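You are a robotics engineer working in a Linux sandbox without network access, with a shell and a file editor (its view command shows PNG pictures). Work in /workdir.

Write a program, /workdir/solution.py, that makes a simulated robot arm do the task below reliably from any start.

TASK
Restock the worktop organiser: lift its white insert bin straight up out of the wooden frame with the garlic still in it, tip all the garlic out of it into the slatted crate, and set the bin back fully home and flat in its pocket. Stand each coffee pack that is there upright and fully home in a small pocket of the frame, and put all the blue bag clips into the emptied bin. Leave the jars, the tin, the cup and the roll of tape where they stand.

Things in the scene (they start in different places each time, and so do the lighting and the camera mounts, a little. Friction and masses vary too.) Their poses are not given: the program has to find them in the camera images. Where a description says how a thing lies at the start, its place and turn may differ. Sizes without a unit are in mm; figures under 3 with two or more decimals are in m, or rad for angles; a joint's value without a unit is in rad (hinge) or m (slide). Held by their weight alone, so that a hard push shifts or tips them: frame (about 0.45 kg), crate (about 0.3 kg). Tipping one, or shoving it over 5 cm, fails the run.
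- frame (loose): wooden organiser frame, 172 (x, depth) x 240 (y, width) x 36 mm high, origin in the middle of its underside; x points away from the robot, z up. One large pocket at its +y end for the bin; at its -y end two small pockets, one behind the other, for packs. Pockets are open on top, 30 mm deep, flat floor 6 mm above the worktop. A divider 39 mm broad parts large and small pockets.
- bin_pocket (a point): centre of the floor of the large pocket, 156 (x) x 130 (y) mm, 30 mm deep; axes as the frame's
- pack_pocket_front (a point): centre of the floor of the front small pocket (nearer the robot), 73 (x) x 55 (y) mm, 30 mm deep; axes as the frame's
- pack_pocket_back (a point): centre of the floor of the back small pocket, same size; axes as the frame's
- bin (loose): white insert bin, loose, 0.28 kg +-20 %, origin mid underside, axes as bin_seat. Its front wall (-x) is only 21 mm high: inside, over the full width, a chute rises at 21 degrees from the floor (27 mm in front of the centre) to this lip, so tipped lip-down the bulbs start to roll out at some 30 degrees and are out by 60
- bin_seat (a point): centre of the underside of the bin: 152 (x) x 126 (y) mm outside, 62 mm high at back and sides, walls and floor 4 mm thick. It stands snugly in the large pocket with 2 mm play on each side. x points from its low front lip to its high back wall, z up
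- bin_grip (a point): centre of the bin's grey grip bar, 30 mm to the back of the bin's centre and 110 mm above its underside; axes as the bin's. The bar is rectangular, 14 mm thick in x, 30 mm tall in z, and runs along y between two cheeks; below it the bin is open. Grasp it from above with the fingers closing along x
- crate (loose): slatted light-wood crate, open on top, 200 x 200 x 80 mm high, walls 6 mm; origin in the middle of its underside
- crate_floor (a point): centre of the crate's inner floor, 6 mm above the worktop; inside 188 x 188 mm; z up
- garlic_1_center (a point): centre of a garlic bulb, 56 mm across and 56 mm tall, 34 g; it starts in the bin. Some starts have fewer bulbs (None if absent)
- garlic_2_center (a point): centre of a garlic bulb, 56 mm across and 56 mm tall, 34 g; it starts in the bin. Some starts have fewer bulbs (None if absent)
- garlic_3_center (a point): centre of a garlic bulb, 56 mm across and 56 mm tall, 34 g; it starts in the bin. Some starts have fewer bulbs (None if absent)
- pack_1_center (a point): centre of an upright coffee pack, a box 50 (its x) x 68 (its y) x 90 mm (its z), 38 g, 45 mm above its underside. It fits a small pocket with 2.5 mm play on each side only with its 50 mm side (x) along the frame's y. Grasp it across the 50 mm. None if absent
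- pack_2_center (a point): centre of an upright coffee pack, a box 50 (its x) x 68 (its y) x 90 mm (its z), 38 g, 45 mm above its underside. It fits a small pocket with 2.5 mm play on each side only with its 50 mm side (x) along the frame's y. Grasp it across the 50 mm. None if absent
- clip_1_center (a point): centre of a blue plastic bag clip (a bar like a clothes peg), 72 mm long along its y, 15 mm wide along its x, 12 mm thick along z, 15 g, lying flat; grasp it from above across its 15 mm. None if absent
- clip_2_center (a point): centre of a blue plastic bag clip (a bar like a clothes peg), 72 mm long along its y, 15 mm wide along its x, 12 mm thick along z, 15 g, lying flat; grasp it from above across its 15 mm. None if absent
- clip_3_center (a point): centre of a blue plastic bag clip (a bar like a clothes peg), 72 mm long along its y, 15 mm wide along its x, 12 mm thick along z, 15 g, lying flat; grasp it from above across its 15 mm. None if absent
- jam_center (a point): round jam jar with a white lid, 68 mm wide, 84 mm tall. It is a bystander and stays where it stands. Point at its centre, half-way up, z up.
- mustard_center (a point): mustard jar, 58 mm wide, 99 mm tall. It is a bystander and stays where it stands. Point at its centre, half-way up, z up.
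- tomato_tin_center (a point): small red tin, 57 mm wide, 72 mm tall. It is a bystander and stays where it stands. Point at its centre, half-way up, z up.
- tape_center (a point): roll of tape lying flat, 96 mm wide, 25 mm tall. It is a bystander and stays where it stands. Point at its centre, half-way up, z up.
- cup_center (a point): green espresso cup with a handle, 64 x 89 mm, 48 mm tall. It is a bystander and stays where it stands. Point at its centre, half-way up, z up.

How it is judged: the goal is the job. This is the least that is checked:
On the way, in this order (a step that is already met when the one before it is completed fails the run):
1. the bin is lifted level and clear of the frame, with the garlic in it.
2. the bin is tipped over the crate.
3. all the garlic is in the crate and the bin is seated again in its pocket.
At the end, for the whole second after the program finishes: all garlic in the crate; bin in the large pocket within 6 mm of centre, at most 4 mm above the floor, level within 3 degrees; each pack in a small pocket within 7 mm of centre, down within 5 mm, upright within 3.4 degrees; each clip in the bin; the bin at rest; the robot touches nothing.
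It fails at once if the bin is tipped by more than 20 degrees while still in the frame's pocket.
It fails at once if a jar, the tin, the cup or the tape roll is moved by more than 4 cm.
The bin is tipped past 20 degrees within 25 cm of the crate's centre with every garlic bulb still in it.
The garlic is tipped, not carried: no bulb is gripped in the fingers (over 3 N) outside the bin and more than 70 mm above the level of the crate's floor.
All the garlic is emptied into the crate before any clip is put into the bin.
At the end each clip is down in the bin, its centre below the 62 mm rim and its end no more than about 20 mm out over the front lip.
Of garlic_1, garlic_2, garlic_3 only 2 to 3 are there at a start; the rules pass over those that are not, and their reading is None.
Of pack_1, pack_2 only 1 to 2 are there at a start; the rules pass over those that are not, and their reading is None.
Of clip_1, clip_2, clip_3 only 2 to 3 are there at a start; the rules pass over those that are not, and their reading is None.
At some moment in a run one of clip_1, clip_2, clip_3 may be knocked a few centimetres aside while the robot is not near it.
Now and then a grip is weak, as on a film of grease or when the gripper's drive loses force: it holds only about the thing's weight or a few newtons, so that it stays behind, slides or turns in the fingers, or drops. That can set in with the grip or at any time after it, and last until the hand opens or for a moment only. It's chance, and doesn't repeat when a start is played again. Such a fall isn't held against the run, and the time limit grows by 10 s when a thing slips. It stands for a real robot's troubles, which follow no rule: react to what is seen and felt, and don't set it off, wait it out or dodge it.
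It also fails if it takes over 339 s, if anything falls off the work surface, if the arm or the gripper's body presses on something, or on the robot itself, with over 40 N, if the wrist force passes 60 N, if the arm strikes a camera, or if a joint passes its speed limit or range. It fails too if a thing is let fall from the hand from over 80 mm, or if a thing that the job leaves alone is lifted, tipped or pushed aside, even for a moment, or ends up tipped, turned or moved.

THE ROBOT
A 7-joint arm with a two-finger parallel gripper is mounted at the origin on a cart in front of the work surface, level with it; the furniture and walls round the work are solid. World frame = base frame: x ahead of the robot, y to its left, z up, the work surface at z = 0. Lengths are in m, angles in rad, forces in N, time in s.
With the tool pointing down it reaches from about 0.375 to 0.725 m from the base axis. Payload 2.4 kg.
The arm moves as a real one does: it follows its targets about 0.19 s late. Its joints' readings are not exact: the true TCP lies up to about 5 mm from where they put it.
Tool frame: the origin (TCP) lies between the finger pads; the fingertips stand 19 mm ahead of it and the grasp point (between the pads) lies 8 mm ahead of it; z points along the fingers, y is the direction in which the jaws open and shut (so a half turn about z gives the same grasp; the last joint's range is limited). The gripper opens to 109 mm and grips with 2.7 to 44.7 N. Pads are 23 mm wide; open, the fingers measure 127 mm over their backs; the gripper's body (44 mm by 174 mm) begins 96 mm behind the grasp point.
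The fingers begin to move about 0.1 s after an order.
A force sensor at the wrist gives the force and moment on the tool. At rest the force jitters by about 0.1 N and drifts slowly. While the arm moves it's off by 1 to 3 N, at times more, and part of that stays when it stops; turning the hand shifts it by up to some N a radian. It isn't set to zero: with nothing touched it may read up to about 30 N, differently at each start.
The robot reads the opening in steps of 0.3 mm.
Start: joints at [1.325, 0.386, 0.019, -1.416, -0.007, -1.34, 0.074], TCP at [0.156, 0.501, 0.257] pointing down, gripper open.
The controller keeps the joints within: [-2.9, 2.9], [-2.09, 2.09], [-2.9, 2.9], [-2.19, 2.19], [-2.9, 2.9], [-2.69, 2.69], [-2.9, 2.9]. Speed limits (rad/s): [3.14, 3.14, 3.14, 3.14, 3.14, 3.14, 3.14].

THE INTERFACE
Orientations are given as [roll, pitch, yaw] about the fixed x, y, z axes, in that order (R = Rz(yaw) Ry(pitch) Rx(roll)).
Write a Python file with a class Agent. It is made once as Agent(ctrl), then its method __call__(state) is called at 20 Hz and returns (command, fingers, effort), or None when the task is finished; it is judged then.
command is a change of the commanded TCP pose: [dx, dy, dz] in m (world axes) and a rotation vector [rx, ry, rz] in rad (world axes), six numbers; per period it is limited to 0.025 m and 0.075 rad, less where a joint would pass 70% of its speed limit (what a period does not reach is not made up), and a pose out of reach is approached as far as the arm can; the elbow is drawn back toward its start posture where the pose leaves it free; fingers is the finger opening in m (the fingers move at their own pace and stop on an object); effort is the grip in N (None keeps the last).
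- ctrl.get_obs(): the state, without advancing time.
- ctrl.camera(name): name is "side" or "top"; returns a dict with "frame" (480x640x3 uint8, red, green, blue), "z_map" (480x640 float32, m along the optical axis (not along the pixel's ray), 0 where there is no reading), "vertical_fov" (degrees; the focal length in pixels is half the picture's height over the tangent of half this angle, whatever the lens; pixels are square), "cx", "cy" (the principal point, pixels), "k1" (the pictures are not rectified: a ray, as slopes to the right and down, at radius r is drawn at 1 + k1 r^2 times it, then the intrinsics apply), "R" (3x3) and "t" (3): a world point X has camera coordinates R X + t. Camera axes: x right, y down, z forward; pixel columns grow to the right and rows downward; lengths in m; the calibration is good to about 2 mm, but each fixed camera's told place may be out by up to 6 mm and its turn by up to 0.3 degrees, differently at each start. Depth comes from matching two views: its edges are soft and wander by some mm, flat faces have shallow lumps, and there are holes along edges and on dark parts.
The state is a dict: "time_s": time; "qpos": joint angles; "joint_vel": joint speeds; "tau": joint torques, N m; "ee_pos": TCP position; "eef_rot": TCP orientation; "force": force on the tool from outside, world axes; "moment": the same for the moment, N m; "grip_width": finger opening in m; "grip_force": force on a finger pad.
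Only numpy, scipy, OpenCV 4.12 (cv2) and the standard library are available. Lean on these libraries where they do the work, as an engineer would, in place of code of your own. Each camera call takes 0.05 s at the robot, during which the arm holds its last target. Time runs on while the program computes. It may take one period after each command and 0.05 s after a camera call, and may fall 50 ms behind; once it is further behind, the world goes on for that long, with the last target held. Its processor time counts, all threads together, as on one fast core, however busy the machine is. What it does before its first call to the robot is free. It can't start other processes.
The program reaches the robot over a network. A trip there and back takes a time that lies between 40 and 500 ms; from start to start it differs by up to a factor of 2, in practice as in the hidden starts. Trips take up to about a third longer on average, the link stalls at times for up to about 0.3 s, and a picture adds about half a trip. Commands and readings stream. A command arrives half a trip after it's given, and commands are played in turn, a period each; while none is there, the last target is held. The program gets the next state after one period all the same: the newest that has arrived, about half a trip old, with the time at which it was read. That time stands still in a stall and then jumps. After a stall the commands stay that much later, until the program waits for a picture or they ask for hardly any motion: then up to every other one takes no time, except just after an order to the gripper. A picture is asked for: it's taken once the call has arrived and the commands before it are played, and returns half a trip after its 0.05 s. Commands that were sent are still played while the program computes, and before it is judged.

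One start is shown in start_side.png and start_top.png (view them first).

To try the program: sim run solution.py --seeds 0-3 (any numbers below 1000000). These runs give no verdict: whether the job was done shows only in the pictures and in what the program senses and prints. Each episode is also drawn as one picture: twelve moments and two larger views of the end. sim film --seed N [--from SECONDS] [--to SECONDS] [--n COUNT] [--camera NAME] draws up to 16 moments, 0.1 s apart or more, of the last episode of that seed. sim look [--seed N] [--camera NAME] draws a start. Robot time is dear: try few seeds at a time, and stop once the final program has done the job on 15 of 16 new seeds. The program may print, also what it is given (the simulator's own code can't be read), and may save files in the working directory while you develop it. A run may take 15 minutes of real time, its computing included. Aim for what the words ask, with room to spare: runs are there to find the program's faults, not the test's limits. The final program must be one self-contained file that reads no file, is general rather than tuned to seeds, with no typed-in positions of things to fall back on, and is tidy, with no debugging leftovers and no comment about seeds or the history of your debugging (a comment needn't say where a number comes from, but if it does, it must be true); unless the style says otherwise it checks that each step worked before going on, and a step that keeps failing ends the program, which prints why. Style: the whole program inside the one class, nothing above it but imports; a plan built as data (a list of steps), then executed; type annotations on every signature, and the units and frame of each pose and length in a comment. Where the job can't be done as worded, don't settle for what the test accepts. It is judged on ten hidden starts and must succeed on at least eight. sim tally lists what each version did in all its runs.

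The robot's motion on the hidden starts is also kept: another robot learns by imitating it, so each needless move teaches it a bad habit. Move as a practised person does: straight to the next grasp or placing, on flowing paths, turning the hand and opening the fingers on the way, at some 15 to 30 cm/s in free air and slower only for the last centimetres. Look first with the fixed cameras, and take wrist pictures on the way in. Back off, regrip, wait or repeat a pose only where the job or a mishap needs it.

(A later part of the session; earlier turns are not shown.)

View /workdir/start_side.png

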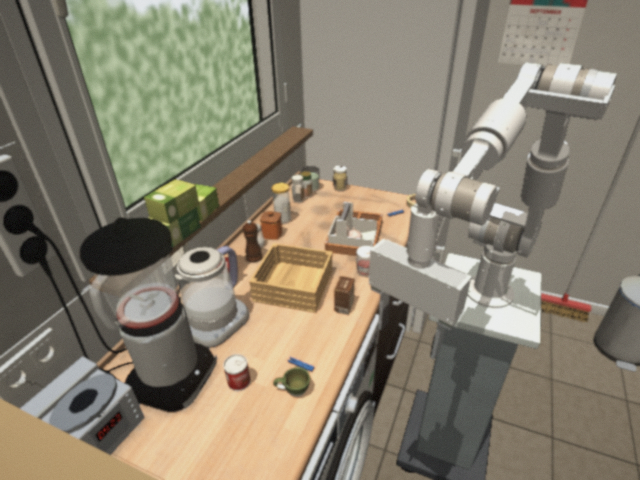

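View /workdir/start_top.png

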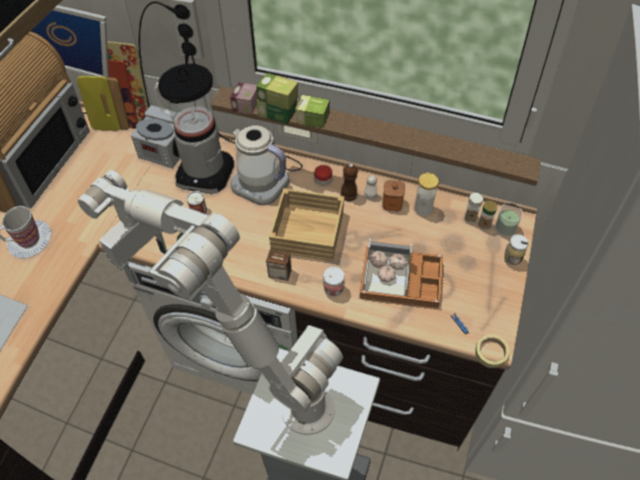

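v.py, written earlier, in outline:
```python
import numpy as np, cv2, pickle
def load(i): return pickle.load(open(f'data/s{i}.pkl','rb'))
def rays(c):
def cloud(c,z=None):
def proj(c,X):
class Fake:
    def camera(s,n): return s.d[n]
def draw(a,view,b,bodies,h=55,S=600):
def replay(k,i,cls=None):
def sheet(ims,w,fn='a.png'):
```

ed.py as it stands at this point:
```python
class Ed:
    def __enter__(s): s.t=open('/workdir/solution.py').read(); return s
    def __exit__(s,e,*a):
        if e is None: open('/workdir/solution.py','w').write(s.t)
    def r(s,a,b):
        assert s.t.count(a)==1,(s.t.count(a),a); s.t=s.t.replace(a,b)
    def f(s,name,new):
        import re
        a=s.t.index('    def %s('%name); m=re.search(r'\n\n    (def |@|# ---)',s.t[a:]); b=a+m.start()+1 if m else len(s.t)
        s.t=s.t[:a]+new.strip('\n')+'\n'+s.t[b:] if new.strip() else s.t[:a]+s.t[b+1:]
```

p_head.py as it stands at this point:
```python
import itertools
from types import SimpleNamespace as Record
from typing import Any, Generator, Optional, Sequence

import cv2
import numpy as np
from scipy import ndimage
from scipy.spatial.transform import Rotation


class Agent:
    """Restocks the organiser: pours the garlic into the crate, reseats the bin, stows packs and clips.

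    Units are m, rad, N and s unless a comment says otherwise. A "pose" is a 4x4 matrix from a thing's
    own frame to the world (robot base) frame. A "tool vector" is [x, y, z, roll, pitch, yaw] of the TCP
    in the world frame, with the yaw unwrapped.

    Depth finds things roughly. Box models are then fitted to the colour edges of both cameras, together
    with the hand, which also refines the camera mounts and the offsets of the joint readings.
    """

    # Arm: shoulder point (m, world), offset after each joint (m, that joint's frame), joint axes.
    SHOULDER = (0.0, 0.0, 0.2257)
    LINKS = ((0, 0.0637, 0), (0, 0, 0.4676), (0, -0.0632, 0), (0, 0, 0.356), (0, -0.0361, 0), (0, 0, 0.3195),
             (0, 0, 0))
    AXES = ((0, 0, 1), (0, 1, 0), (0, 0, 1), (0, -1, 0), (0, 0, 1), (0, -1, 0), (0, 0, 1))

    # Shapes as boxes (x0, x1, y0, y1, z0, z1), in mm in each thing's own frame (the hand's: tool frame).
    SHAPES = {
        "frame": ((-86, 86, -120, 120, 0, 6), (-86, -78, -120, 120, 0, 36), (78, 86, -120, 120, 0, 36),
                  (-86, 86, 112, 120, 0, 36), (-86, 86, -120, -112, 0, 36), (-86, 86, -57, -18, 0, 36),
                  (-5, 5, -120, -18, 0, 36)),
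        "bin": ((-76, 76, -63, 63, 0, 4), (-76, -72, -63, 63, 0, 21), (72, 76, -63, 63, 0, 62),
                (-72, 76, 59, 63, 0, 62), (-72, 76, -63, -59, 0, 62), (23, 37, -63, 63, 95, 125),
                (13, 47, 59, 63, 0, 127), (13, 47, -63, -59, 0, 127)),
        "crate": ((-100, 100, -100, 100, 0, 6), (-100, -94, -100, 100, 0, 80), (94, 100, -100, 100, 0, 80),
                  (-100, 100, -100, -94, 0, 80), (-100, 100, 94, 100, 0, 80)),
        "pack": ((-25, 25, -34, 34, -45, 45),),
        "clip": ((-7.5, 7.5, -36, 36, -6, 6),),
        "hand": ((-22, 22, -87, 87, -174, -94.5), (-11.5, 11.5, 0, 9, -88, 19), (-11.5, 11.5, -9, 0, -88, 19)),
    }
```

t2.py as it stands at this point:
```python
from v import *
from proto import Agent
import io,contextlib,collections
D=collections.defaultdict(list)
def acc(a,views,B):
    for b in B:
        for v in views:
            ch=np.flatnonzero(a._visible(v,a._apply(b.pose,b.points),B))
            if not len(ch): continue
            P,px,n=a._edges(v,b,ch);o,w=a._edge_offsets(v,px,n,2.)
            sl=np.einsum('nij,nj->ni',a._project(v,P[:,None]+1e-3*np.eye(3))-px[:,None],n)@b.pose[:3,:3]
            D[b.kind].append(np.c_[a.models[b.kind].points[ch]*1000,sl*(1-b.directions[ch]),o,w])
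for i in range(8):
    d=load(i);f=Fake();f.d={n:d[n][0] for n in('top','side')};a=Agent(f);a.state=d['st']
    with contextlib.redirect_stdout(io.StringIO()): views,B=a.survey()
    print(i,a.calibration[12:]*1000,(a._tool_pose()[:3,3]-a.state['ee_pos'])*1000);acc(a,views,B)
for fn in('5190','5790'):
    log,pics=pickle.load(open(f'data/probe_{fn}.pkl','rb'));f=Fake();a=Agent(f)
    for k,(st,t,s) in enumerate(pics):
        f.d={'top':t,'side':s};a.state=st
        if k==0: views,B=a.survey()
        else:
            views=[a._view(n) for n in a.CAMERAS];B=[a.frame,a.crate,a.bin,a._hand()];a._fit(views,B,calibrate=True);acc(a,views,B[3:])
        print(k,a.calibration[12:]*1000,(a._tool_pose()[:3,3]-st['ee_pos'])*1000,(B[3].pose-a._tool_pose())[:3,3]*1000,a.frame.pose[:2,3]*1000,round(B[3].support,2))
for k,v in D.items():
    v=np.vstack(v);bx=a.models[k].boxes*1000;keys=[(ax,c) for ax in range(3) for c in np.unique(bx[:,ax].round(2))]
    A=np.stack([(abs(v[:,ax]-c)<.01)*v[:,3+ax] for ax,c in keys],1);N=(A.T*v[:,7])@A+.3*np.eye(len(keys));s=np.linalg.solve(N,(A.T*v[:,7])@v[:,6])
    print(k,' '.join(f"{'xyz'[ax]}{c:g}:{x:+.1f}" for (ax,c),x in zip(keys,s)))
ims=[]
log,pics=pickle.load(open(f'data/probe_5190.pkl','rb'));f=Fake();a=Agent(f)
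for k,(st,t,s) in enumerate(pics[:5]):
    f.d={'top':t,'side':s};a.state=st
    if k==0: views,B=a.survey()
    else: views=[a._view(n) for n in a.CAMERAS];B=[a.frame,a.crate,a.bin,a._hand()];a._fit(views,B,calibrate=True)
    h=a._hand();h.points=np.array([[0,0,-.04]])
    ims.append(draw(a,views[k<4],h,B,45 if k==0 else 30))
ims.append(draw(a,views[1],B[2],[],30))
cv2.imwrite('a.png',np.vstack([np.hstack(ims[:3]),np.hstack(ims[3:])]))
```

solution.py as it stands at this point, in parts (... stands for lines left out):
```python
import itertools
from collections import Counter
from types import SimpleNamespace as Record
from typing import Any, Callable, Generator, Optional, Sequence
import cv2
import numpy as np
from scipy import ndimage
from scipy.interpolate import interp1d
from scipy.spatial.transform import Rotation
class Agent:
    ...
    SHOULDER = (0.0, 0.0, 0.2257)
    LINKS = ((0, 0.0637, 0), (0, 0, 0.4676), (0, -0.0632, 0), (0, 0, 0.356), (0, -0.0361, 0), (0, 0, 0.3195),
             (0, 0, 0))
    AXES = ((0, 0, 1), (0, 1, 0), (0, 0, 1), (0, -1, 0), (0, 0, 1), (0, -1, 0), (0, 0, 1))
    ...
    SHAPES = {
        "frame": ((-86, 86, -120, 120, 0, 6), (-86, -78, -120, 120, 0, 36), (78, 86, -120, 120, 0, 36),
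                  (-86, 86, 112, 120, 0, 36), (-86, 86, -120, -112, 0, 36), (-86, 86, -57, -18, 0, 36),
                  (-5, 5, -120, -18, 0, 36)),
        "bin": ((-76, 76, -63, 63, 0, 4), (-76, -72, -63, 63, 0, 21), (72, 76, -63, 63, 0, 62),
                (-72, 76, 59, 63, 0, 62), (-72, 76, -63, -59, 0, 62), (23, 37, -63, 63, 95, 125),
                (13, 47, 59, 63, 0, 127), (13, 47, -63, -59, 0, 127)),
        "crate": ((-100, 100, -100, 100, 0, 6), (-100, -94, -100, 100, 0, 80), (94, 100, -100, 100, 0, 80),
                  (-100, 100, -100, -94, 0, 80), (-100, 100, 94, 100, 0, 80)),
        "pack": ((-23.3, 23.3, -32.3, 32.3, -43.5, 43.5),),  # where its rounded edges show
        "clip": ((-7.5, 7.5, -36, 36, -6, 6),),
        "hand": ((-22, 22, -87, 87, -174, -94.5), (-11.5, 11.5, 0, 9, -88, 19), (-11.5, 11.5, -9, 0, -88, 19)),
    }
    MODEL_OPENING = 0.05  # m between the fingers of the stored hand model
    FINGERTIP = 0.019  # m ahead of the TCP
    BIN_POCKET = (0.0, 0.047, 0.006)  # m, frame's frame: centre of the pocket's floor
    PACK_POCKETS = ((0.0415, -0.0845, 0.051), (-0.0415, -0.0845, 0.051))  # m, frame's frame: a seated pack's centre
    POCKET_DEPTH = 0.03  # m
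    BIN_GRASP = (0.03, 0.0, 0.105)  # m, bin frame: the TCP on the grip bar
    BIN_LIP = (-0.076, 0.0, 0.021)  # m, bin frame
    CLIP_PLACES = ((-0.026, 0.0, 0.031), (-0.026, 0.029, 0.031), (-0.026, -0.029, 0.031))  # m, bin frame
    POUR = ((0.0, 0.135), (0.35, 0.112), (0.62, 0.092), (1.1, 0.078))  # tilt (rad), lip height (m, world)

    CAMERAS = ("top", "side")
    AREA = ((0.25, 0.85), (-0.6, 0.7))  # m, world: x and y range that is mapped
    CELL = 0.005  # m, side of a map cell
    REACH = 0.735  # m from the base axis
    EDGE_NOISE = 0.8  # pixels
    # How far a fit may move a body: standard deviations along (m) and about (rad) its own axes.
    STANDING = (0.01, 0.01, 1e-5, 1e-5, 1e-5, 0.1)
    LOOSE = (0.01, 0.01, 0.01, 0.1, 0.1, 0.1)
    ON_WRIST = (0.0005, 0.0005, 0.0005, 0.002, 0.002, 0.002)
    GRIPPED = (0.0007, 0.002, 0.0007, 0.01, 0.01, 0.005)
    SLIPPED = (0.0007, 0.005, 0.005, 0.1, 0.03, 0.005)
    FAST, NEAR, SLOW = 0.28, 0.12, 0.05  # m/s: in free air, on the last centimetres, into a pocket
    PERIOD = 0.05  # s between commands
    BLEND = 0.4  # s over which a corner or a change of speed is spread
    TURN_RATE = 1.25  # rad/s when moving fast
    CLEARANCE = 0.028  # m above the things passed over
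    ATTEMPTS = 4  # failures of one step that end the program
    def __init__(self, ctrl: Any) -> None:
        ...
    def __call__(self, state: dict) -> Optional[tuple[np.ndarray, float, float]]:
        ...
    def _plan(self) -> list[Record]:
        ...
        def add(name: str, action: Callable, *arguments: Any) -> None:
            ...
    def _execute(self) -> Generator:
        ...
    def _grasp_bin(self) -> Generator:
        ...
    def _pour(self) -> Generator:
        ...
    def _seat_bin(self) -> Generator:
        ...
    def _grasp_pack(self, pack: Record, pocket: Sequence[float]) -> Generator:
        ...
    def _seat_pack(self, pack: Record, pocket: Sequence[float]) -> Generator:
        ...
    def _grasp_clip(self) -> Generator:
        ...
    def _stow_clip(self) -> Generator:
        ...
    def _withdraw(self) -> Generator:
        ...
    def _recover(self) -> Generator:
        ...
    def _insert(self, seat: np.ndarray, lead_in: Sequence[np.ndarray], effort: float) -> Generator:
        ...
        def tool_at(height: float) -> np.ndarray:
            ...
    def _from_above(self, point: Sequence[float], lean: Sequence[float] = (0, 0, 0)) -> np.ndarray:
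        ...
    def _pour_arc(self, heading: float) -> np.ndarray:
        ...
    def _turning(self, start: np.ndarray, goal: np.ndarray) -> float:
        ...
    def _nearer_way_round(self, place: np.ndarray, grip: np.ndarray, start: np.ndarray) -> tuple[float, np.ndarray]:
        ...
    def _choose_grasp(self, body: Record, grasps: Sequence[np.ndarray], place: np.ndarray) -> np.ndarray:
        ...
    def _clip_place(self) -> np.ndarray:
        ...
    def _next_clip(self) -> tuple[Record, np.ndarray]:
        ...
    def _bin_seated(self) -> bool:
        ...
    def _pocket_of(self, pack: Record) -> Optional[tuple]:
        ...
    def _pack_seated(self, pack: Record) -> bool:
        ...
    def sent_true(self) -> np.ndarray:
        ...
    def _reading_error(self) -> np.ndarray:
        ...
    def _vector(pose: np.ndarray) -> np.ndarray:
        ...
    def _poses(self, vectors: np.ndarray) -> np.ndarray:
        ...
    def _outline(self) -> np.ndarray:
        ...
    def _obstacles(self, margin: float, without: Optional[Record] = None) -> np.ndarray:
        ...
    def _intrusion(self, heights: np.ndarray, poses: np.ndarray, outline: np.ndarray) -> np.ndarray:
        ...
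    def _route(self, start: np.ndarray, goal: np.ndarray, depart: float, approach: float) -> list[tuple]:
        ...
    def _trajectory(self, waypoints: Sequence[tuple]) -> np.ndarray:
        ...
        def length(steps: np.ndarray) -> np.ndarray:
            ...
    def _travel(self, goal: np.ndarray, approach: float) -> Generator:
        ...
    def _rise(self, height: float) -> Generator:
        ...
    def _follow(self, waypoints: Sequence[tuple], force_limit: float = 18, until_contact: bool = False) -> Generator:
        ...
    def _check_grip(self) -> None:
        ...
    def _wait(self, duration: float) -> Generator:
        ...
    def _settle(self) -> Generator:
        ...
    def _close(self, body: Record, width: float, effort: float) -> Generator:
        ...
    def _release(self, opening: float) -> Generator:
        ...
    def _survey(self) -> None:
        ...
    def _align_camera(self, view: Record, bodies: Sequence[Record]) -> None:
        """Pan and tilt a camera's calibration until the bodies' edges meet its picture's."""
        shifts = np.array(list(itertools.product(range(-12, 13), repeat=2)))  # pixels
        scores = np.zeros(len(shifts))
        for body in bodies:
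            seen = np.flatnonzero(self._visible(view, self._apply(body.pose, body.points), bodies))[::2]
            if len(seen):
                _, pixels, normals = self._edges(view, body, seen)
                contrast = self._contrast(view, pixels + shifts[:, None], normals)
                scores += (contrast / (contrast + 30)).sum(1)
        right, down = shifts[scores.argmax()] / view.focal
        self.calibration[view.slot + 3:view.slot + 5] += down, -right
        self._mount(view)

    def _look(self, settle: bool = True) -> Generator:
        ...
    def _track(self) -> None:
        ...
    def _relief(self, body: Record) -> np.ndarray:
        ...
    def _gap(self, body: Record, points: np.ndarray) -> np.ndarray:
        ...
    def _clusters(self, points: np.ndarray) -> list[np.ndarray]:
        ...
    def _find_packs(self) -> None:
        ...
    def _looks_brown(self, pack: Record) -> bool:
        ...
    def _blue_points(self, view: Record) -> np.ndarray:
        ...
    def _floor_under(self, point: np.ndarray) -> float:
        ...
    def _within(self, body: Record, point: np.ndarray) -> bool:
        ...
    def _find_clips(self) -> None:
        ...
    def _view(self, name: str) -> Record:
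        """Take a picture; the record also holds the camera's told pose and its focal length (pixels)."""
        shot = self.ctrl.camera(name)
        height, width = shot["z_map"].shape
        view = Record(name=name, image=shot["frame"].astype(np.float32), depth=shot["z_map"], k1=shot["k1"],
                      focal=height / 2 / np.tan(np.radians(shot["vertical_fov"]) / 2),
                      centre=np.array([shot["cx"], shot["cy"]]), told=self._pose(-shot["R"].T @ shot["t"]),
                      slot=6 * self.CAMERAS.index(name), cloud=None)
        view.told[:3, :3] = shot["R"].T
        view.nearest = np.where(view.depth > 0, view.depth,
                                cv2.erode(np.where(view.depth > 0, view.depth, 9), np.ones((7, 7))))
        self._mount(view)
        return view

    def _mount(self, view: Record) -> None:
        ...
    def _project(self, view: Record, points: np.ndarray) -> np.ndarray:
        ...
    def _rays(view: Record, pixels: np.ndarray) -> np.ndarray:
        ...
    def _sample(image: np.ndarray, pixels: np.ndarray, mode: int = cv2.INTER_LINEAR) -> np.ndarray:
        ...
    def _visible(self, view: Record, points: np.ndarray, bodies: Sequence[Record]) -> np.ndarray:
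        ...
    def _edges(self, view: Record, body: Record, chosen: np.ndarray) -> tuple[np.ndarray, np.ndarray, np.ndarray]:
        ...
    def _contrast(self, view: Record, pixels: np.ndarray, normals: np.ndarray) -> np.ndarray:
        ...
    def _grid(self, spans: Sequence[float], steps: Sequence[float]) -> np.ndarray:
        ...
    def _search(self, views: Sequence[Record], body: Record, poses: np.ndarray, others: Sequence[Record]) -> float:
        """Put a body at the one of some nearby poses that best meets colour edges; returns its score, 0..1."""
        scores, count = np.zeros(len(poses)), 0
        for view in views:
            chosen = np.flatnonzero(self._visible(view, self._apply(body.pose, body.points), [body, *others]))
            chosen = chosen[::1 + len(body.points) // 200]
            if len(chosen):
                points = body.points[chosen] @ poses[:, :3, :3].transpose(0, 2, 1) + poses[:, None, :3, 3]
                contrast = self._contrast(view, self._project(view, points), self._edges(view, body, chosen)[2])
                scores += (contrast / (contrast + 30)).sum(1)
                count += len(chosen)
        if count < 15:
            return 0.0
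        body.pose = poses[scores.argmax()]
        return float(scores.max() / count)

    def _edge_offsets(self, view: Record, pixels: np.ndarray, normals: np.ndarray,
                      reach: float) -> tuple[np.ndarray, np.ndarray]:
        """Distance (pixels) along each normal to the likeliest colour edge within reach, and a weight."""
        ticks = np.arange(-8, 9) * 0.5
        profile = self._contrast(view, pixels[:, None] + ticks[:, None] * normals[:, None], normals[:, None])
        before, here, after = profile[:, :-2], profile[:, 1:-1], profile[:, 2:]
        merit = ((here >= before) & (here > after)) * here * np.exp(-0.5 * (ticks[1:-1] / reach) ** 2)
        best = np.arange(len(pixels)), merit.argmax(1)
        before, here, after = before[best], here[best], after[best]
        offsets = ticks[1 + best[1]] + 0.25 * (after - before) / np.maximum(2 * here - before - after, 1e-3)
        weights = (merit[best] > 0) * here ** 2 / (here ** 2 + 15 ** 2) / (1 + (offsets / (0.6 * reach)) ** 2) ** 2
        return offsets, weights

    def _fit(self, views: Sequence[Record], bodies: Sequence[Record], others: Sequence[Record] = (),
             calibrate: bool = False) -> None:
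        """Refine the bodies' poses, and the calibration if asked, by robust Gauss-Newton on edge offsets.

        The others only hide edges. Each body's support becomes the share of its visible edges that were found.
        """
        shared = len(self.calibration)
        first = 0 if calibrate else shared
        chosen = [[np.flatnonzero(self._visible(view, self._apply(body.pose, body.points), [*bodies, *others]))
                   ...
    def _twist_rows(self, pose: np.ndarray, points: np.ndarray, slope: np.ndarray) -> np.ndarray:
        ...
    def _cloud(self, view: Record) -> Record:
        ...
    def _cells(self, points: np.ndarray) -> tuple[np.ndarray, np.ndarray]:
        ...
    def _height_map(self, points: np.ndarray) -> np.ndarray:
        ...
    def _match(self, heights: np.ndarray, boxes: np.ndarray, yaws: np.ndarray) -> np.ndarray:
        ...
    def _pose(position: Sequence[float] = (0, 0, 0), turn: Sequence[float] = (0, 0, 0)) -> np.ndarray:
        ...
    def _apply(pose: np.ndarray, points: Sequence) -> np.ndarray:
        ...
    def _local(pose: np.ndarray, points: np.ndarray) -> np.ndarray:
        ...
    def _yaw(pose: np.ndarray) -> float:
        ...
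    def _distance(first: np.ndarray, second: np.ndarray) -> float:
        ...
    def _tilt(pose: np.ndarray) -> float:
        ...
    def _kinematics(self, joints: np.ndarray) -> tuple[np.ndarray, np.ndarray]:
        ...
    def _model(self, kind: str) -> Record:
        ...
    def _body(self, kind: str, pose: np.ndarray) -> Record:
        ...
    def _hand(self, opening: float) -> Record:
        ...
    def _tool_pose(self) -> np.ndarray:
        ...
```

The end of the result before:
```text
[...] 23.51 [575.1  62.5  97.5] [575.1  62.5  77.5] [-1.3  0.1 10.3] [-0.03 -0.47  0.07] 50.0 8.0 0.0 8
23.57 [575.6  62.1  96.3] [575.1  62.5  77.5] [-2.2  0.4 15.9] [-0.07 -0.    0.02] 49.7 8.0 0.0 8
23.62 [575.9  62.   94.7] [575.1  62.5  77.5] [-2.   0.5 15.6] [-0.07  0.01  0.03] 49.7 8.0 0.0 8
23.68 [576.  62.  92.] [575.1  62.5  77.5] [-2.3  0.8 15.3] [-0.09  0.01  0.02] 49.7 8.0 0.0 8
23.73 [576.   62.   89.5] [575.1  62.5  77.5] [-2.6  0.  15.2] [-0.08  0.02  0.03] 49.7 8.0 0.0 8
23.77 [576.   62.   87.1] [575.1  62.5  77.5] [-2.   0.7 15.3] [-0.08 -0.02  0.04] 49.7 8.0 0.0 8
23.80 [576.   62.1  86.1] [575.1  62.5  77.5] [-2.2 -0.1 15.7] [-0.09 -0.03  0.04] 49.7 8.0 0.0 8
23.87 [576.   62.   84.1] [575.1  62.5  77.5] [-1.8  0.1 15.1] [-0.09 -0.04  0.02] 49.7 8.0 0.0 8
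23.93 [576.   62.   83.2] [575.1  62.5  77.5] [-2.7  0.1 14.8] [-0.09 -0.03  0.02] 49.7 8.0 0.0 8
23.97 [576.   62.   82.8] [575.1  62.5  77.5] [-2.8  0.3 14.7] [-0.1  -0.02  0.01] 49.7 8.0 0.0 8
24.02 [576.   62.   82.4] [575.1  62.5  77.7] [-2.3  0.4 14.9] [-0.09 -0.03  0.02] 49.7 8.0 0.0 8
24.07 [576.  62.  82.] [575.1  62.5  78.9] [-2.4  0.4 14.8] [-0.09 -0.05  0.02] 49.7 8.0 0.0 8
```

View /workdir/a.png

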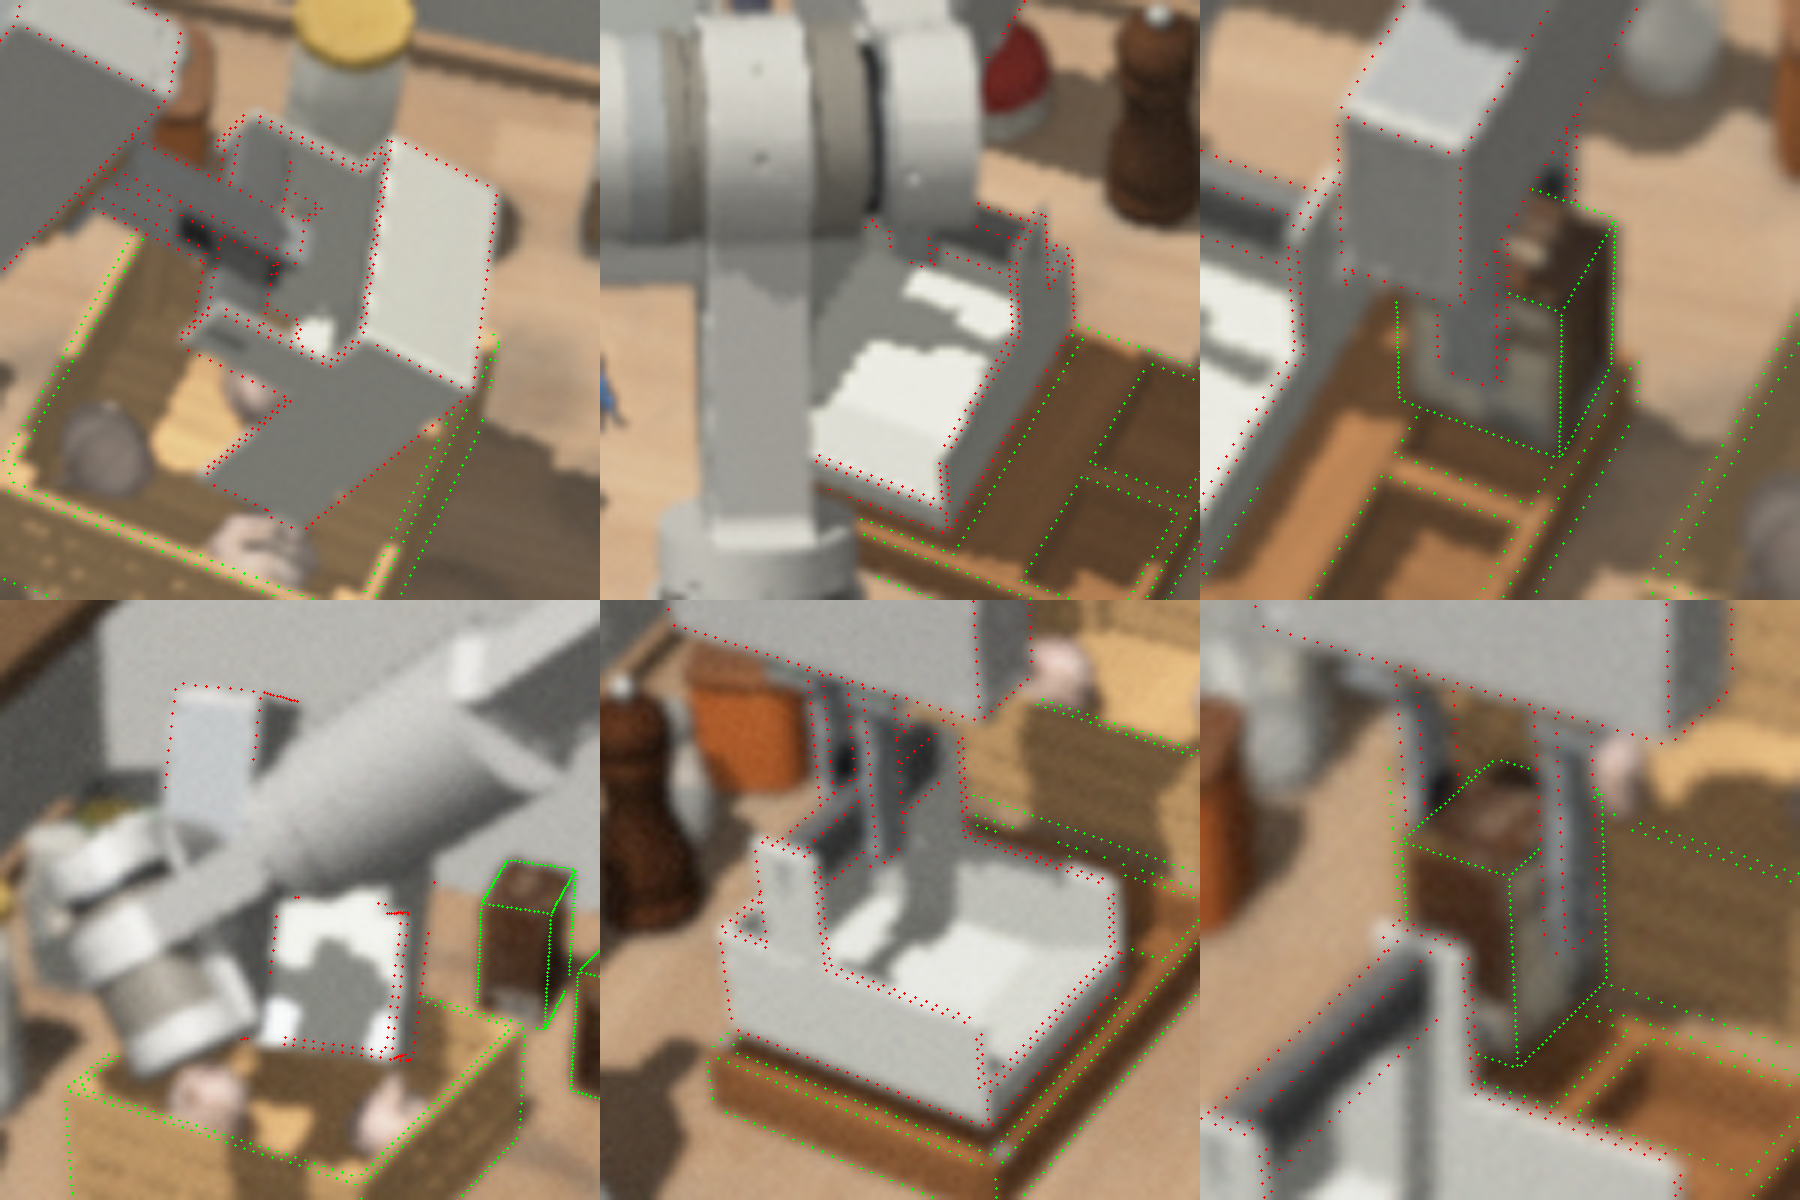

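```bash
cd /workdir; python3 - <<'E'
from v import *
trace(51900,28.3,29.2,2);print();trace(51900,33.4,34.3,2);print();trace(51900,38.5,40.2,2);print();trace(51900,17.3,19,2)
ims=[]
# rectified views of the rim plane
for i,k in ((0,0),(3,0),(3,1),(7,0)):
    a=replay(51900,i);list(a._look());v=a.views[k]
    xs=np.arange(100,-100,-.2);ys=np.arange(-30,-130,-.2);X,Y=np.meshgrid(xs,ys,indexing='ij')
    im=a._sample(v.image,a._project(v,a._apply(a.frame.pose,np.stack([X,Y,X*0+36],-1)/1000)),cv2.INTER_CUBIC);im=(im*1.4).clip(0,255).astype(np.uint8)[...,::-1].copy()
    for x in(-86,-78,-5,5,78,86): im[int((100-x)*5),::6]=0,255,0
    for y in(-57,-112,-120): im[::6,int((-30-y)*5)]=0,255,0
    ims.append(im)
sheet(ims,4)
E
```

View /workdir/a.png

```text
28.32 [575.4  64.2  93.3] [575.   63.8  77.8] [-0.5 -0.4  0. ] [-0.15 -0.46  0.12] 49.7 8.0 0.0 8
28.36 [575.3  64.1  92.1] [575.   63.8  72.8] [-0.3 -0.2  0.4] [-0.13 -0.45  0.11] 49.7 8.0 0.0 8
28.52 [575.1  63.9  85.2] [574.9  63.8  67.8] [-0.  -0.  -0.4] [-0.14 -0.45  0.11] 49.7 8.0 0.0 8
28.62 [575.   63.9  81.5] [574.9  63.8  62.8] [-0.3  0.7  6.1] [-0.05 -0.44  0.11] 49.7 8.0 0.0 8
28.72 [575.   64.   80.9] [574.9  63.8  60.3] [-2.4 -0.9 15.7] [-0.23  0.16  0.04] 49.7 8.0 0.0 8
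28.82 [575.   64.5  76.5] [574.9  63.8  60.3] [-3.1 -0.4 15.1] [-0.23  0.13  0.03] 49.7 8.0 0.0 8
28.92 [574.9  64.8  72. ] [574.9  63.8  60.3] [-3.9  0.3 14.7] [-0.18  0.14  0.03] 49.7 8.0 0.0 8
29.01 [574.8  65.1  67.8] [574.9  63.8  60.3] [-3.2 -0.3 14.7] [-0.19  0.09  0.04] 49.7 8.0 0.0 8
29.12 [574.8  65.2  65.3] [574.9  63.8  60.3] [-3.4 -0.6 14.7] [-0.2   0.09  0.05] 49.7 8.0 0.0 8

33.45 [574.2  64.5  79.2] [574.3  64.   67.7] [-0.4 -0.2 -0.1] [-0.14 -0.45  0.11] 49.7 7.9 0.0 8
33.55 [574.3  64.3  77.2] [574.2  64.   62.7] [-0.9  0.1  0.3] [-0.14 -0.44  0.11] 49.7 7.9 0.0 8
33.64 [574.3  64.1  73.9] [574.2  64.   57.7] [-0.6  0.5 -0.1] [-0.15 -0.44  0.12] 49.7 7.9 0.0 8
33.73 [574.3  64.3  69.9] [574.2  64.   52.7] [-0.1 -0.4 -0.6] [-0.15 -0.43  0.1 ] 49.7 7.9 0.0 8
33.82 [574.2  64.5  65.9] [574.2  63.9  47.7] [-0.8  0.2 -0.5] [-0.12 -0.46  0.12] 49.7 7.9 0.0 8
33.93 [574.1  64.5  63.3] [574.2  63.9  45.2] [-3.7 -1.1 14.9] [-0.25  0.1   0.05] 49.7 8.0 0.0 8
34.05 [574.1  64.9  58.1] [574.2  63.9  45.2] [-3.3  0.5 15.7] [-0.14  0.12  0.03] 49.7 8.0 0.0 8
34.14 [574.   65.2  53.6] [574.2  63.9  45.2] [-3.9  0.2 15.9] [-0.14  0.12  0.05] 49.7 7.9 0.0 8
34.25 [573.9  65.2  50.3] [574.2  63.9  45.2] [-3.4 -0.1 15.4] [-0.12  0.12  0.06] 49.7 7.9 0.0 8

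38.51 [571.7  65.5  63. ] [571.9  64.6  51.2] [-0.2 -0.1 -0.5] [-0.15 -0.45  0.11] 49.7 7.9 0.0 8
38.60 [571.8  65.3  61.3] [571.9  64.6  46.2] [-0.2  0.8  0.2] [-0.15 -0.44  0.11] 49.7 7.9 0.0 8
38.71 [571.9  64.6  57.8] [571.9  64.5  41.2] [-0.7 -0.3 -0.1] [-0.15 -0.45  0.11] 49.7 7.9 0.0 8
38.81 [571.9  63.9  53.5] [571.9  64.5  36.2] [ 0.1  0.3 -1.1] [-0.16 -0.45  0.1 ] 49.7 7.9 0.0 8
38.92 [571.8  63.5  49.2] [571.9  64.5  31.2] [-1.   0.6 11.1] [-0.05 -0.45  0.11] 49.7 8.0 0.0 8
39.02 [572.   63.8  47.3] [571.9  64.5  31.2] [-4.4 -0.6 15.6] [-0.26 -0.03  0.12] 51.0 7.4 0.0 8
39.12 [571.9  64.2  42.2] [571.9  64.5  31.2] [-3.2  0.3 15.3] [-0.15  0.15  0.12] 51.0 7.9 0.0 8
39.21 [571.9  64.4  39. ] [571.9  64.5  31.2] [-5.8  0.1 23.2] [0.04 0.37 0.16] 51.0 10.5 0.0 8
39.30 [572.6  64.7  37.8] [571.9  64.5  31.2] [-4.8 -0.4 22.6] [0.03 0.24 0.12] 50.2 10.8 0.0 8
39.42 [572.7  64.9  37.3] [571.9  64.5  31.2] [-6.3 -0.1 25.8] [0.14 0.42 0.17] 50.2 10.7 0.0 8
39.52 [572.7  64.8  37.2] [571.9  64.5  31.2] [-6.6 -0.2 26.2] [0.16 0.47 0.17] 50.2 10.8 0.0 8
39.61 [572.7  64.8  37.3] [571.9  64.5  31.2] [-6.5 -0.2 26.5] [0.17 0.48 0.18] 50.2 10.8 0.0 8
39.70 [572.7  64.8  37.2] [571.9  64.5  31.2] [-6.7 -0.1 26.5] [0.16 0.5  0.18] 50.2 10.8 0.0 8
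39.82 [572.7  64.8  37.2] [571.9  64.5  31.2] [-6.7 -0.  26.6] [0.17 0.5  0.17] 50.2 10.8 0.0 8
39.92 [572.7  64.8  37.3] [571.9  64.5  31.2] [-6.6 -0.2 26.7] [0.17 0.5  0.18] 50.2 10.8 0.0 8
40.02 [572.7  64.8  37.3] [571.9  64.5  31.2] [-6.7 -0.1 26.9] [0.17 0.5  0.18] 50.2 10.8 0.0 8
40.12 [572.7  64.9  37.3] [571.9  64.5  31.2] [-6.7 -0.2 26.6] [0.16 0.5  0.18] 50.2 10.8 0.0 8

17.32 [ 427.9 -197.5  180.6] [ 391.3 -286.7  149.4] [0.2 1.3 0.4] [ 0.14 -0.21  0.03] 78.0 0.0 0.078 12
17.43 [ 417.8 -222.6  180.6] [ 390.8 -287.7  126.5] [-0.   0.9 -0.5] [ 0.14 -0.22  0.05] 78.0 0.0 0.078 12
17.52 [ 408.1 -247.4  179. ] [ 390.8 -287.6  108.4] [-0.8  0.6  0.9] [ 0.1  -0.25  0.06] 78.0 0.0 0.078 12
17.62 [ 398.5 -269.4  172.6] [ 390.9 -287.5   95. ] [-1.2 -2.1  2.2] [ 0.03 -0.16  0.06] 78.0 0.0 0.078 12
17.73 [ 394.9 -282.6  157.2] [ 390.9 -287.5   83.1] [-1.2 -1.6 -0.4] [ 0.08 -0.22  0.06] 78.0 0.0 0.078 12
17.83 [ 392.8 -287.3  137.8] [ 390.9 -287.5   72. ] [0.1 0.3 0.2] [ 0.1  -0.25  0.06] 78.0 0.0 0.078 12
17.93 [ 392.1 -288.7  119.6] [ 390.9 -287.5   64.6] [-0.8 -1.1 -0.3] [ 0.12 -0.26  0.06] 78.0 0.0 0.078 12
18.02 [ 391.8 -289.1  106.8] [ 390.9 -287.5   61.6] [-1.1 -2.   1. ] [ 0.12 -0.26  0.07] 78.0 0.0 0.078 12
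18.12 [ 391.8 -289.3   92.5] [ 390.9 -287.5   61.3] [0.  0.1 0.1] [ 0.12 -0.27  0.07] 78.0 0.0 0.078 12
18.23 [ 391.7 -289.2   80.9] [ 390.9 -287.5   61.3] [ 0.8 -0.6 -0.1] [ 0.11 -0.26  0.06] 78.0 0.0 0.0 25
18.32 [ 391.8 -288.4   72.2] [ 390.9 -287.5   61.3] [ 0.8 -0.1  0.1] [ 0.11 -0.28  0.06] 78.0 0.0 0.0 25
18.41 [ 391.7 -287.9   66.6] [ 390.9 -287.5   61.3] [-0.2 -0.1 -0.2] [ 0.12 -0.27  0.06] 78.0 0.0 0.0 25
18.52 [ 391.7 -287.6   63.5] [ 390.9 -287.5   61.3] [-0.2  0.3 -0.9] [ 0.14 -0.26  0.06] 78.0 0.0 0.0 25
18.62 [ 391.8 -287.5   62.6] [ 390.9 -287.5   61.3] [-0.6 -0.3 -0.1] [ 0.12 -0.28  0.06] 72.2 0.0 0.0 25
18.73 [ 391.6 -287.3   61.6] [ 390.9 -287.5   61.3] [ 0.1 -0.1  0.2] [ 0.12 -0.27  0.06] 57.4 0.0 0.0 25
18.83 [ 391.6 -287.3   61.3] [ 390.9 -287.5   61.3] [-0.2  0.1  4.8] [ 0.08 -0.25  0.06] 50.2 24.6 0.0 25
18.92 [ 391.5 -287.3   61.2] [ 390.9 -287.5   62.7] [-0.5  0.1  4.7] [ 0.07 -0.24  0.03] 50.2 24.6 0.0 25
18.97 [ 391.5 -287.3   61.2] [ 390.9 -287.6   71.4] [-0.3  0.3  4.1] [ 0.06 -0.24  0.04] 50.2 24.6 0.0 25
18.97 [ 391.5 -287.3   61.2] [ 391.  -287.6   90.6] [-0.3  0.3  4.1] [ 0.06 -0.24  0.04] 50.2 24.6 0.0 25
```

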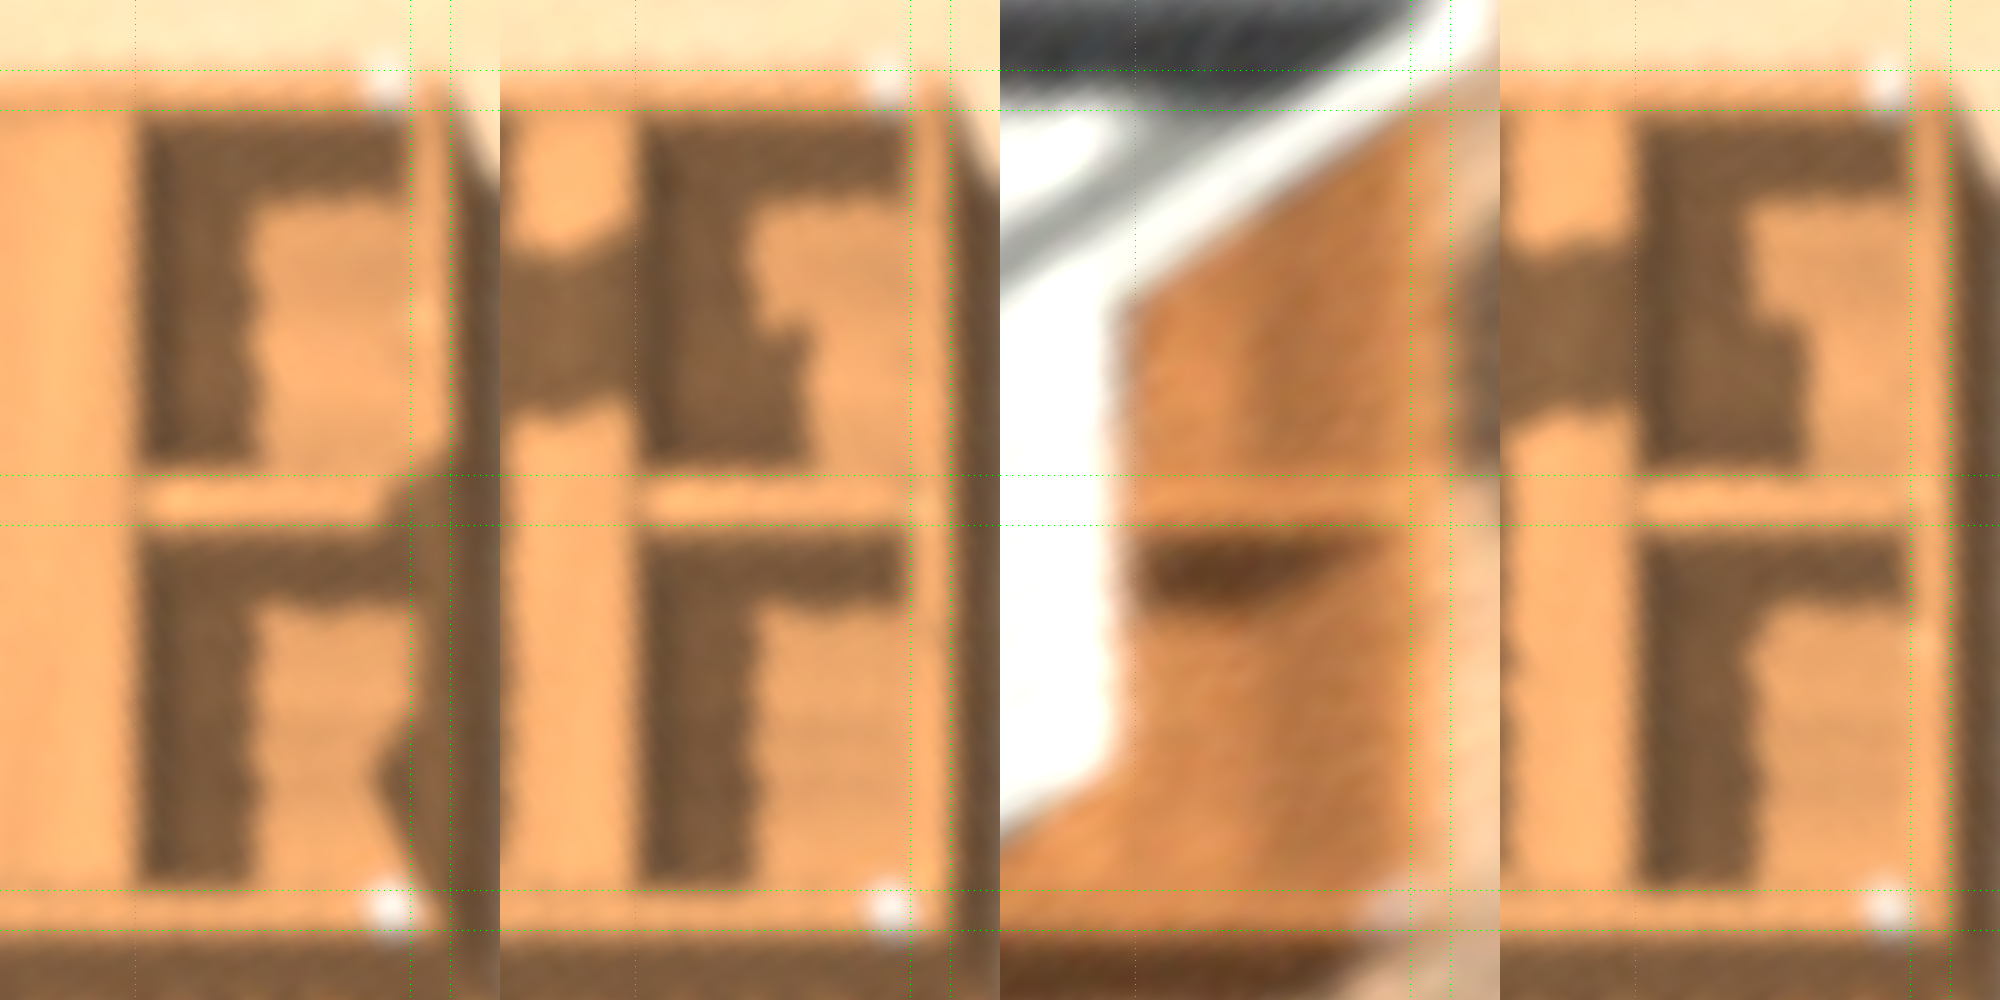

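```bash
cd /workdir; python3 - <<'E'
from ed import Ed
with Ed() as e:
    e.r('((-23.3, 23.3, -32.3, 32.3, -43.5, 43.5),),  # where its rounded edges show','((-25, 25, -34, 34, -45, 45),),')
    e.f('_contrast','''
    def _contrast(self, image: np.ndarray, pixels: np.ndarray, normals: np.ndarray) -> np.ndarray:
        """Size of the colour step across the given normals, on a 2D array of pixels."""
        step = self._sample(image, pixels + 0.6 * normals) - self._sample(image, pixels - 0.6 * normals)
        return np.sqrt(np.einsum("ijk,ijk->ij", step, step))
''')
    e.f('_edge_offsets','''
    def _edge_offsets(self, view: Record, pixels: np.ndarray, normals: np.ndarray,
                      reach: float) -> tuple[np.ndarray, np.ndarray]:
        """Distance (pixels) along each normal to the likeliest colour edge within reach (pixels), and a weight.

        Edges are placed in linear light; in the encoded picture, blur draws them toward their dark side.
        """
        ticks = np.arange(-8, 9) * 0.5
        line = pixels[:, None] + ticks[:, None] * normals[:, None]
        profile = self._contrast(view.light, line, normals[:, None])
        before, here, after = profile[:, :-2], profile[:, 1:-1], profile[:, 2:]
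        strength = ((here >= before) & (here > after)) * self._contrast(view.image, line[:, 1:-1], normals[:, None])
        best = np.arange(len(pixels)), (strength * np.exp(-0.5 * (ticks[1:-1] / reach) ** 2)).argmax(1)
        before, here, after, strength = before[best], here[best], after[best], strength[best]
        offsets = ticks[1 + best[1]] + 0.25 * (after - before) / np.maximum(2 * here - before - after, 1e-5)
        return offsets, strength ** 2 / (strength ** 2 + 15 ** 2) / (1 + (offsets / (0.6 * reach)) ** 2) ** 2
''')
    e.t=e.t.replace('self._contrast(view, ','self._contrast(view.image, ')
    e.r('''        view.nearest =''','''        view.light = cv2.LUT(shot["frame"], np.linspace(0, 1, 256, dtype=np.float32) ** self.GAMMA)
        view.nearest =''')
    e.r("    EDGE_NOISE =","    GAMMA = 2.2\n    EDGE_NOISE =")
E
cat > t2.py <<'E'
from v import *
from solution import Agent
import collections,sys
def acc(a,B):
    for b in B:
        for v in a.views:
            ch=np.flatnonzero(a._visible(v,a._apply(b.pose,b.points),B))
            if not len(ch): continue
            P,px,n=a._edges(v,b,ch);o,w=a._edge_offsets(v,px,n,2.)
            sl=np.einsum('nij,nj->ni',a._project(v,P[:,None]+1e-3*np.eye(3))-px[:,None],n)@b.pose[:3,:3]
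            D[b.kind].append(np.c_[a.models[b.kind].points[ch]*1000,sl*(1-b.directions[ch]),o,w])
for g in (1,1.6,2.2,2.8):
  Agent.GAMMA=g;D=collections.defaultdict(list);E=[];print('gamma',g)
  for i in range(8):
    d=load(i);f=Fake();f.d={n:d[n][0] for n in('top','side')};a=Agent(f);a.state=d['st'];a._survey()
    E.append(np.r_[a._tool_pose()[:3,3]-a.state['ee_pos'],a._local(a.frame.pose,a.bin.pose[:3,3])[:2]]*1000);acc(a,[a.frame,a.crate,a.bin,*a.packs,a._hand(.1089)])
  print(np.mean(E,0),np.std(E,0))
  for fn in('5190','5790'):
    log,pics=pickle.load(open(f'data/probe_{fn}.pkl','rb'));f=Fake();a=Agent(f)
    for k,(st,t,s) in enumerate(pics[:6]):
        f.d={'top':t,'side':s};a.state=st
        if k==0: a._survey()
        else: a.views=[a._view(n) for n in a.CAMERAS];a._track();acc(a,[a._hand(.06)])
    print(k,a.calibration[12:]*1000,(a._tool_pose()[:3,3]-st['ee_pos'])*1000,a.frame.pose[:2,3]*1000)
  for k,v in D.items():
    v=np.vstack(v);bx=a.models[k].boxes*1000;keys=[(ax,c) for ax in range(3) for c in np.unique(bx[:,ax].round(2))]
    A=np.stack([(abs(v[:,ax]-c)<.01)*v[:,3+ax] for ax,c in keys],1);N=(A.T*v[:,7])@A+.3*np.eye(len(keys));s=np.linalg.solve(N,(A.T*v[:,7])@v[:,6])
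    print(k,'w%.3f'%v[:,7].mean(),' '.join(f"{'xyz'[ax]}{c:g}:{x:+.1f}" for (ax,c),x in zip(keys,s)))
E
python3 t2.py
```

```text
gamma 1
[ 0.93 -0.18  0.64 -0.87 46.76] [0.77 0.6  0.92 0.76 1.  ]
5 [-1.76  0.02  0.08  3.49 -0.9  -0.39 -1.73] [ 1.13 -1.5   1.16] [548.81 151.85]
5 [-2.53 -5.17 -0.46  2.63  0.13 -2.47 -0.87] [ 0.14 -1.86  3.92] [ 500.23 -129.94]
frame w0.593 x-86:+0.1 x-78:-0.6 x-5:+0.0 x5:+0.4 x78:+0.7 x86:-1.4 y-120:+0.1 y-112:-0.6 y-57:+0.5 y-18:+0.1 y112:+0.7 y120:-0.5 z0:+0.5 z6:+0.0 z36:-0.4
crate w0.543 x-100:+0.3 x-94:-0.7 x94:+0.9 x100:-0.6 y-100:+0.3 y-94:-0.9 y94:+0.5 y100:-0.9 z0:-0.1 z6:+0.0 z80:-0.9
bin w0.532 x-76:-0.3 x-72:-1.8 x13:-0.4 x23:+1.4 x37:+0.6 x47:+0.6 x72:-0.5 x76:-0.6 y-63:+0.1 y-59:-0.6 y59:+0.3 y63:-0.4 z0:+0.3 z4:+0.0 z21:+1.1 z62:-0.1 z95:+1.4 z125:-1.0 z127:-0.7
pack w0.474 x-25:+0.5 x25:-0.5 y-34:+0.9 y34:-0.5 z-45:+1.1 z45:-0.9
hand w0.482 x-22:-0.2 x-11.5:-0.1 x11.5:-0.2 x22:+0.2 y-87:-0.0 y-34:-0.1 y-25:-0.3 y25:+0.6 y34:+0.3 y87:+0.2 z-174:-0.6 z-94.5:+0.5 z-88:-0.3 z19:+1.2
gamma 1.6
[ 0.94 -0.33  0.21 -0.59 46.85] [0.69 0.64 0.82 0.48 1.01]
5 [-1.77  0.2  -0.3   2.32 -0.3  -1.24 -1.  ] [ 0.3  -1.4   0.65] [547.93 151.96]
5 [-2.22 -4.13 -0.79  1.03  0.1  -3.02  0.01] [-0.77 -1.72  2.76] [ 499.05 -129.6 ]
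frame w0.601 x-86:+0.2 x-78:-0.3 x-5:+0.2 x5:+0.2 x78:+0.9 x86:-1.2 y-120:+0.1 y-112:-0.7 y-57:+0.7 y-18:-0.0 y112:+0.2 y120:-0.4 z0:-0.1 z6:+0.0 z36:-0.3
crate w0.551 x-100:+0.4 x-94:-0.9 x94:+0.8 x100:-0.5 y-100:+0.3 y-94:-0.7 y94:+0.5 y100:-0.9 z0:-0.7 z6:+0.0 z80:-0.7
bin w0.543 x-76:+0.0 x-72:-1.8 x13:-0.4 x23:+1.2 x37:+0.1 x47:+0.6 x72:-0.5 x76:-0.6 y-63:+0.1 y-59:-0.5 y59:+0.3 y63:-0.4 z0:+0.3 z4:+0.0 z21:+1.4 z62:+0.0 z95:+0.7 z125:-0.6 z127:-0.8
pack w0.505 x-25:+0.6 x25:-0.5 y-34:+0.6 y34:-0.4 z-45:+0.8 z45:-0.7
hand w0.487 x-22:-0.1 x-11.5:-0.3 x11.5:+0.1 x22:+0.2 y-87:-0.0 y-34:-0.2 y-25:-0.3 y25:+0.6 y34:+0.2 y87:+0.0 z-174:-0.6 z-94.5:+0.6 z-88:-0.4 z19:+1.5
gamma 2.2
[ 0.76 -0.31 -0.03 -0.39 46.94] [0.69 0.71 0.77 0.51 1.  ]
5 [-1.74  0.76 -0.73  1.59  0.04 -1.91 -0.08] [-0.31 -1.43  0.06] [547.74 152.19]
5 [-1.59 -3.06 -0.56  0.13  0.04 -2.91  0.17] [-1.05 -1.17  1.83] [ 498.62 -129.02]
frame w0.593 x-86:+0.2 x-78:+0.0 x-5:+0.4 x5:+0.0 x78:+1.0 x86:-1.1 y-120:+0.1 y-112:-0.7 y-57:+0.9 y-18:-0.1 y112:+0.0 y120:-0.4 z0:-0.8 z6:+0.0 z36:-0.2
crate w0.554 x-100:+0.5 x-94:-1.0 x94:+0.8 x100:-0.6 y-100:+0.2 y-94:-0.7 y94:+0.5 y100:-0.9 z0:-0.9 z6:+0.0 z80:-0.4
bin w0.551 x-76:+0.4 x-72:-1.8 x13:-0.4 x23:+1.2 x37:-0.1 x47:+0.6 x72:-0.4 x76:-0.6 y-63:+0.1 y-59:-0.5 y59:+0.2 y63:-0.4 z0:+0.2 z4:+0.0 z21:+2.2 z62:+0.0 z95:+0.2 z125:-0.5 z127:-0.9
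pack w0.525 x-25:+0.5 x25:-0.4 y-34:+0.6 y34:-0.3 z-45:+0.8 z45:-0.6
hand w0.482 x-22:-0.1 x-11.5:-0.4 x11.5:+0.4 x22:+0.1 y-87:+0.0 y-34:-0.3 y-25:-0.2 y25:+0.4 y34:+0.2 y87:-0.1 z-174:-0.5 z-94.5:+0.6 z-88:-0.5 z19:+1.4
gamma 2.8
[ 0.62 -0.26 -0.1  -0.21 47.02] [0.7  0.77 0.84 0.62 1.02]
5 [-1.67  1.15 -1.09  1.12  0.29 -2.4   0.54] [-0.73 -1.45 -0.33] [547.58 152.28]
5 [-1.35 -2.63 -0.86 -0.9   0.03 -2.91  0.61] [-1.52 -1.1   1.23] [ 498.31 -128.78]
frame w0.580 x-86:+0.3 x-78:+0.2 x-5:+0.5 x5:-0.3 x78:+1.1 x86:-1.0 y-120:+0.1 y-112:-0.7 y-57:+1.0 y-18:-0.1 y112:-0.1 y120:-0.4 z0:-1.4 z6:+0.0 z36:-0.1
crate w0.552 x-100:+0.5 x-94:-1.1 x94:+0.8 x100:-0.6 y-100:+0.2 y-94:-0.7 y94:+0.6 y100:-1.0 z0:-1.1 z6:+0.0 z80:-0.3
bin w0.552 x-76:+0.6 x-72:-1.8 x13:-0.5 x23:+1.1 x37:-0.3 x47:+0.6 x72:-0.2 x76:-0.7 y-63:+0.2 y-59:-0.5 y59:+0.3 y63:-0.4 z0:+0.2 z4:+0.0 z21:+2.5 z62:+0.1 z95:-0.3 z125:-0.4 z127:-0.9
pack w0.535 x-25:+0.4 x25:-0.3 y-34:+0.4 y34:-0.3 z-45:+0.6 z45:-0.5
hand w0.471 x-22:-0.0 x-11.5:-0.6 x11.5:+0.6 x22:+0.1 y-87:+0.0 y-34:-0.3 y-25:-0.2 y25:+0.2 y34:+0.2 y87:-0.2 z-174:-0.5 z-94.5:+0.6 z-88:-0.7 z19:+1.5
```

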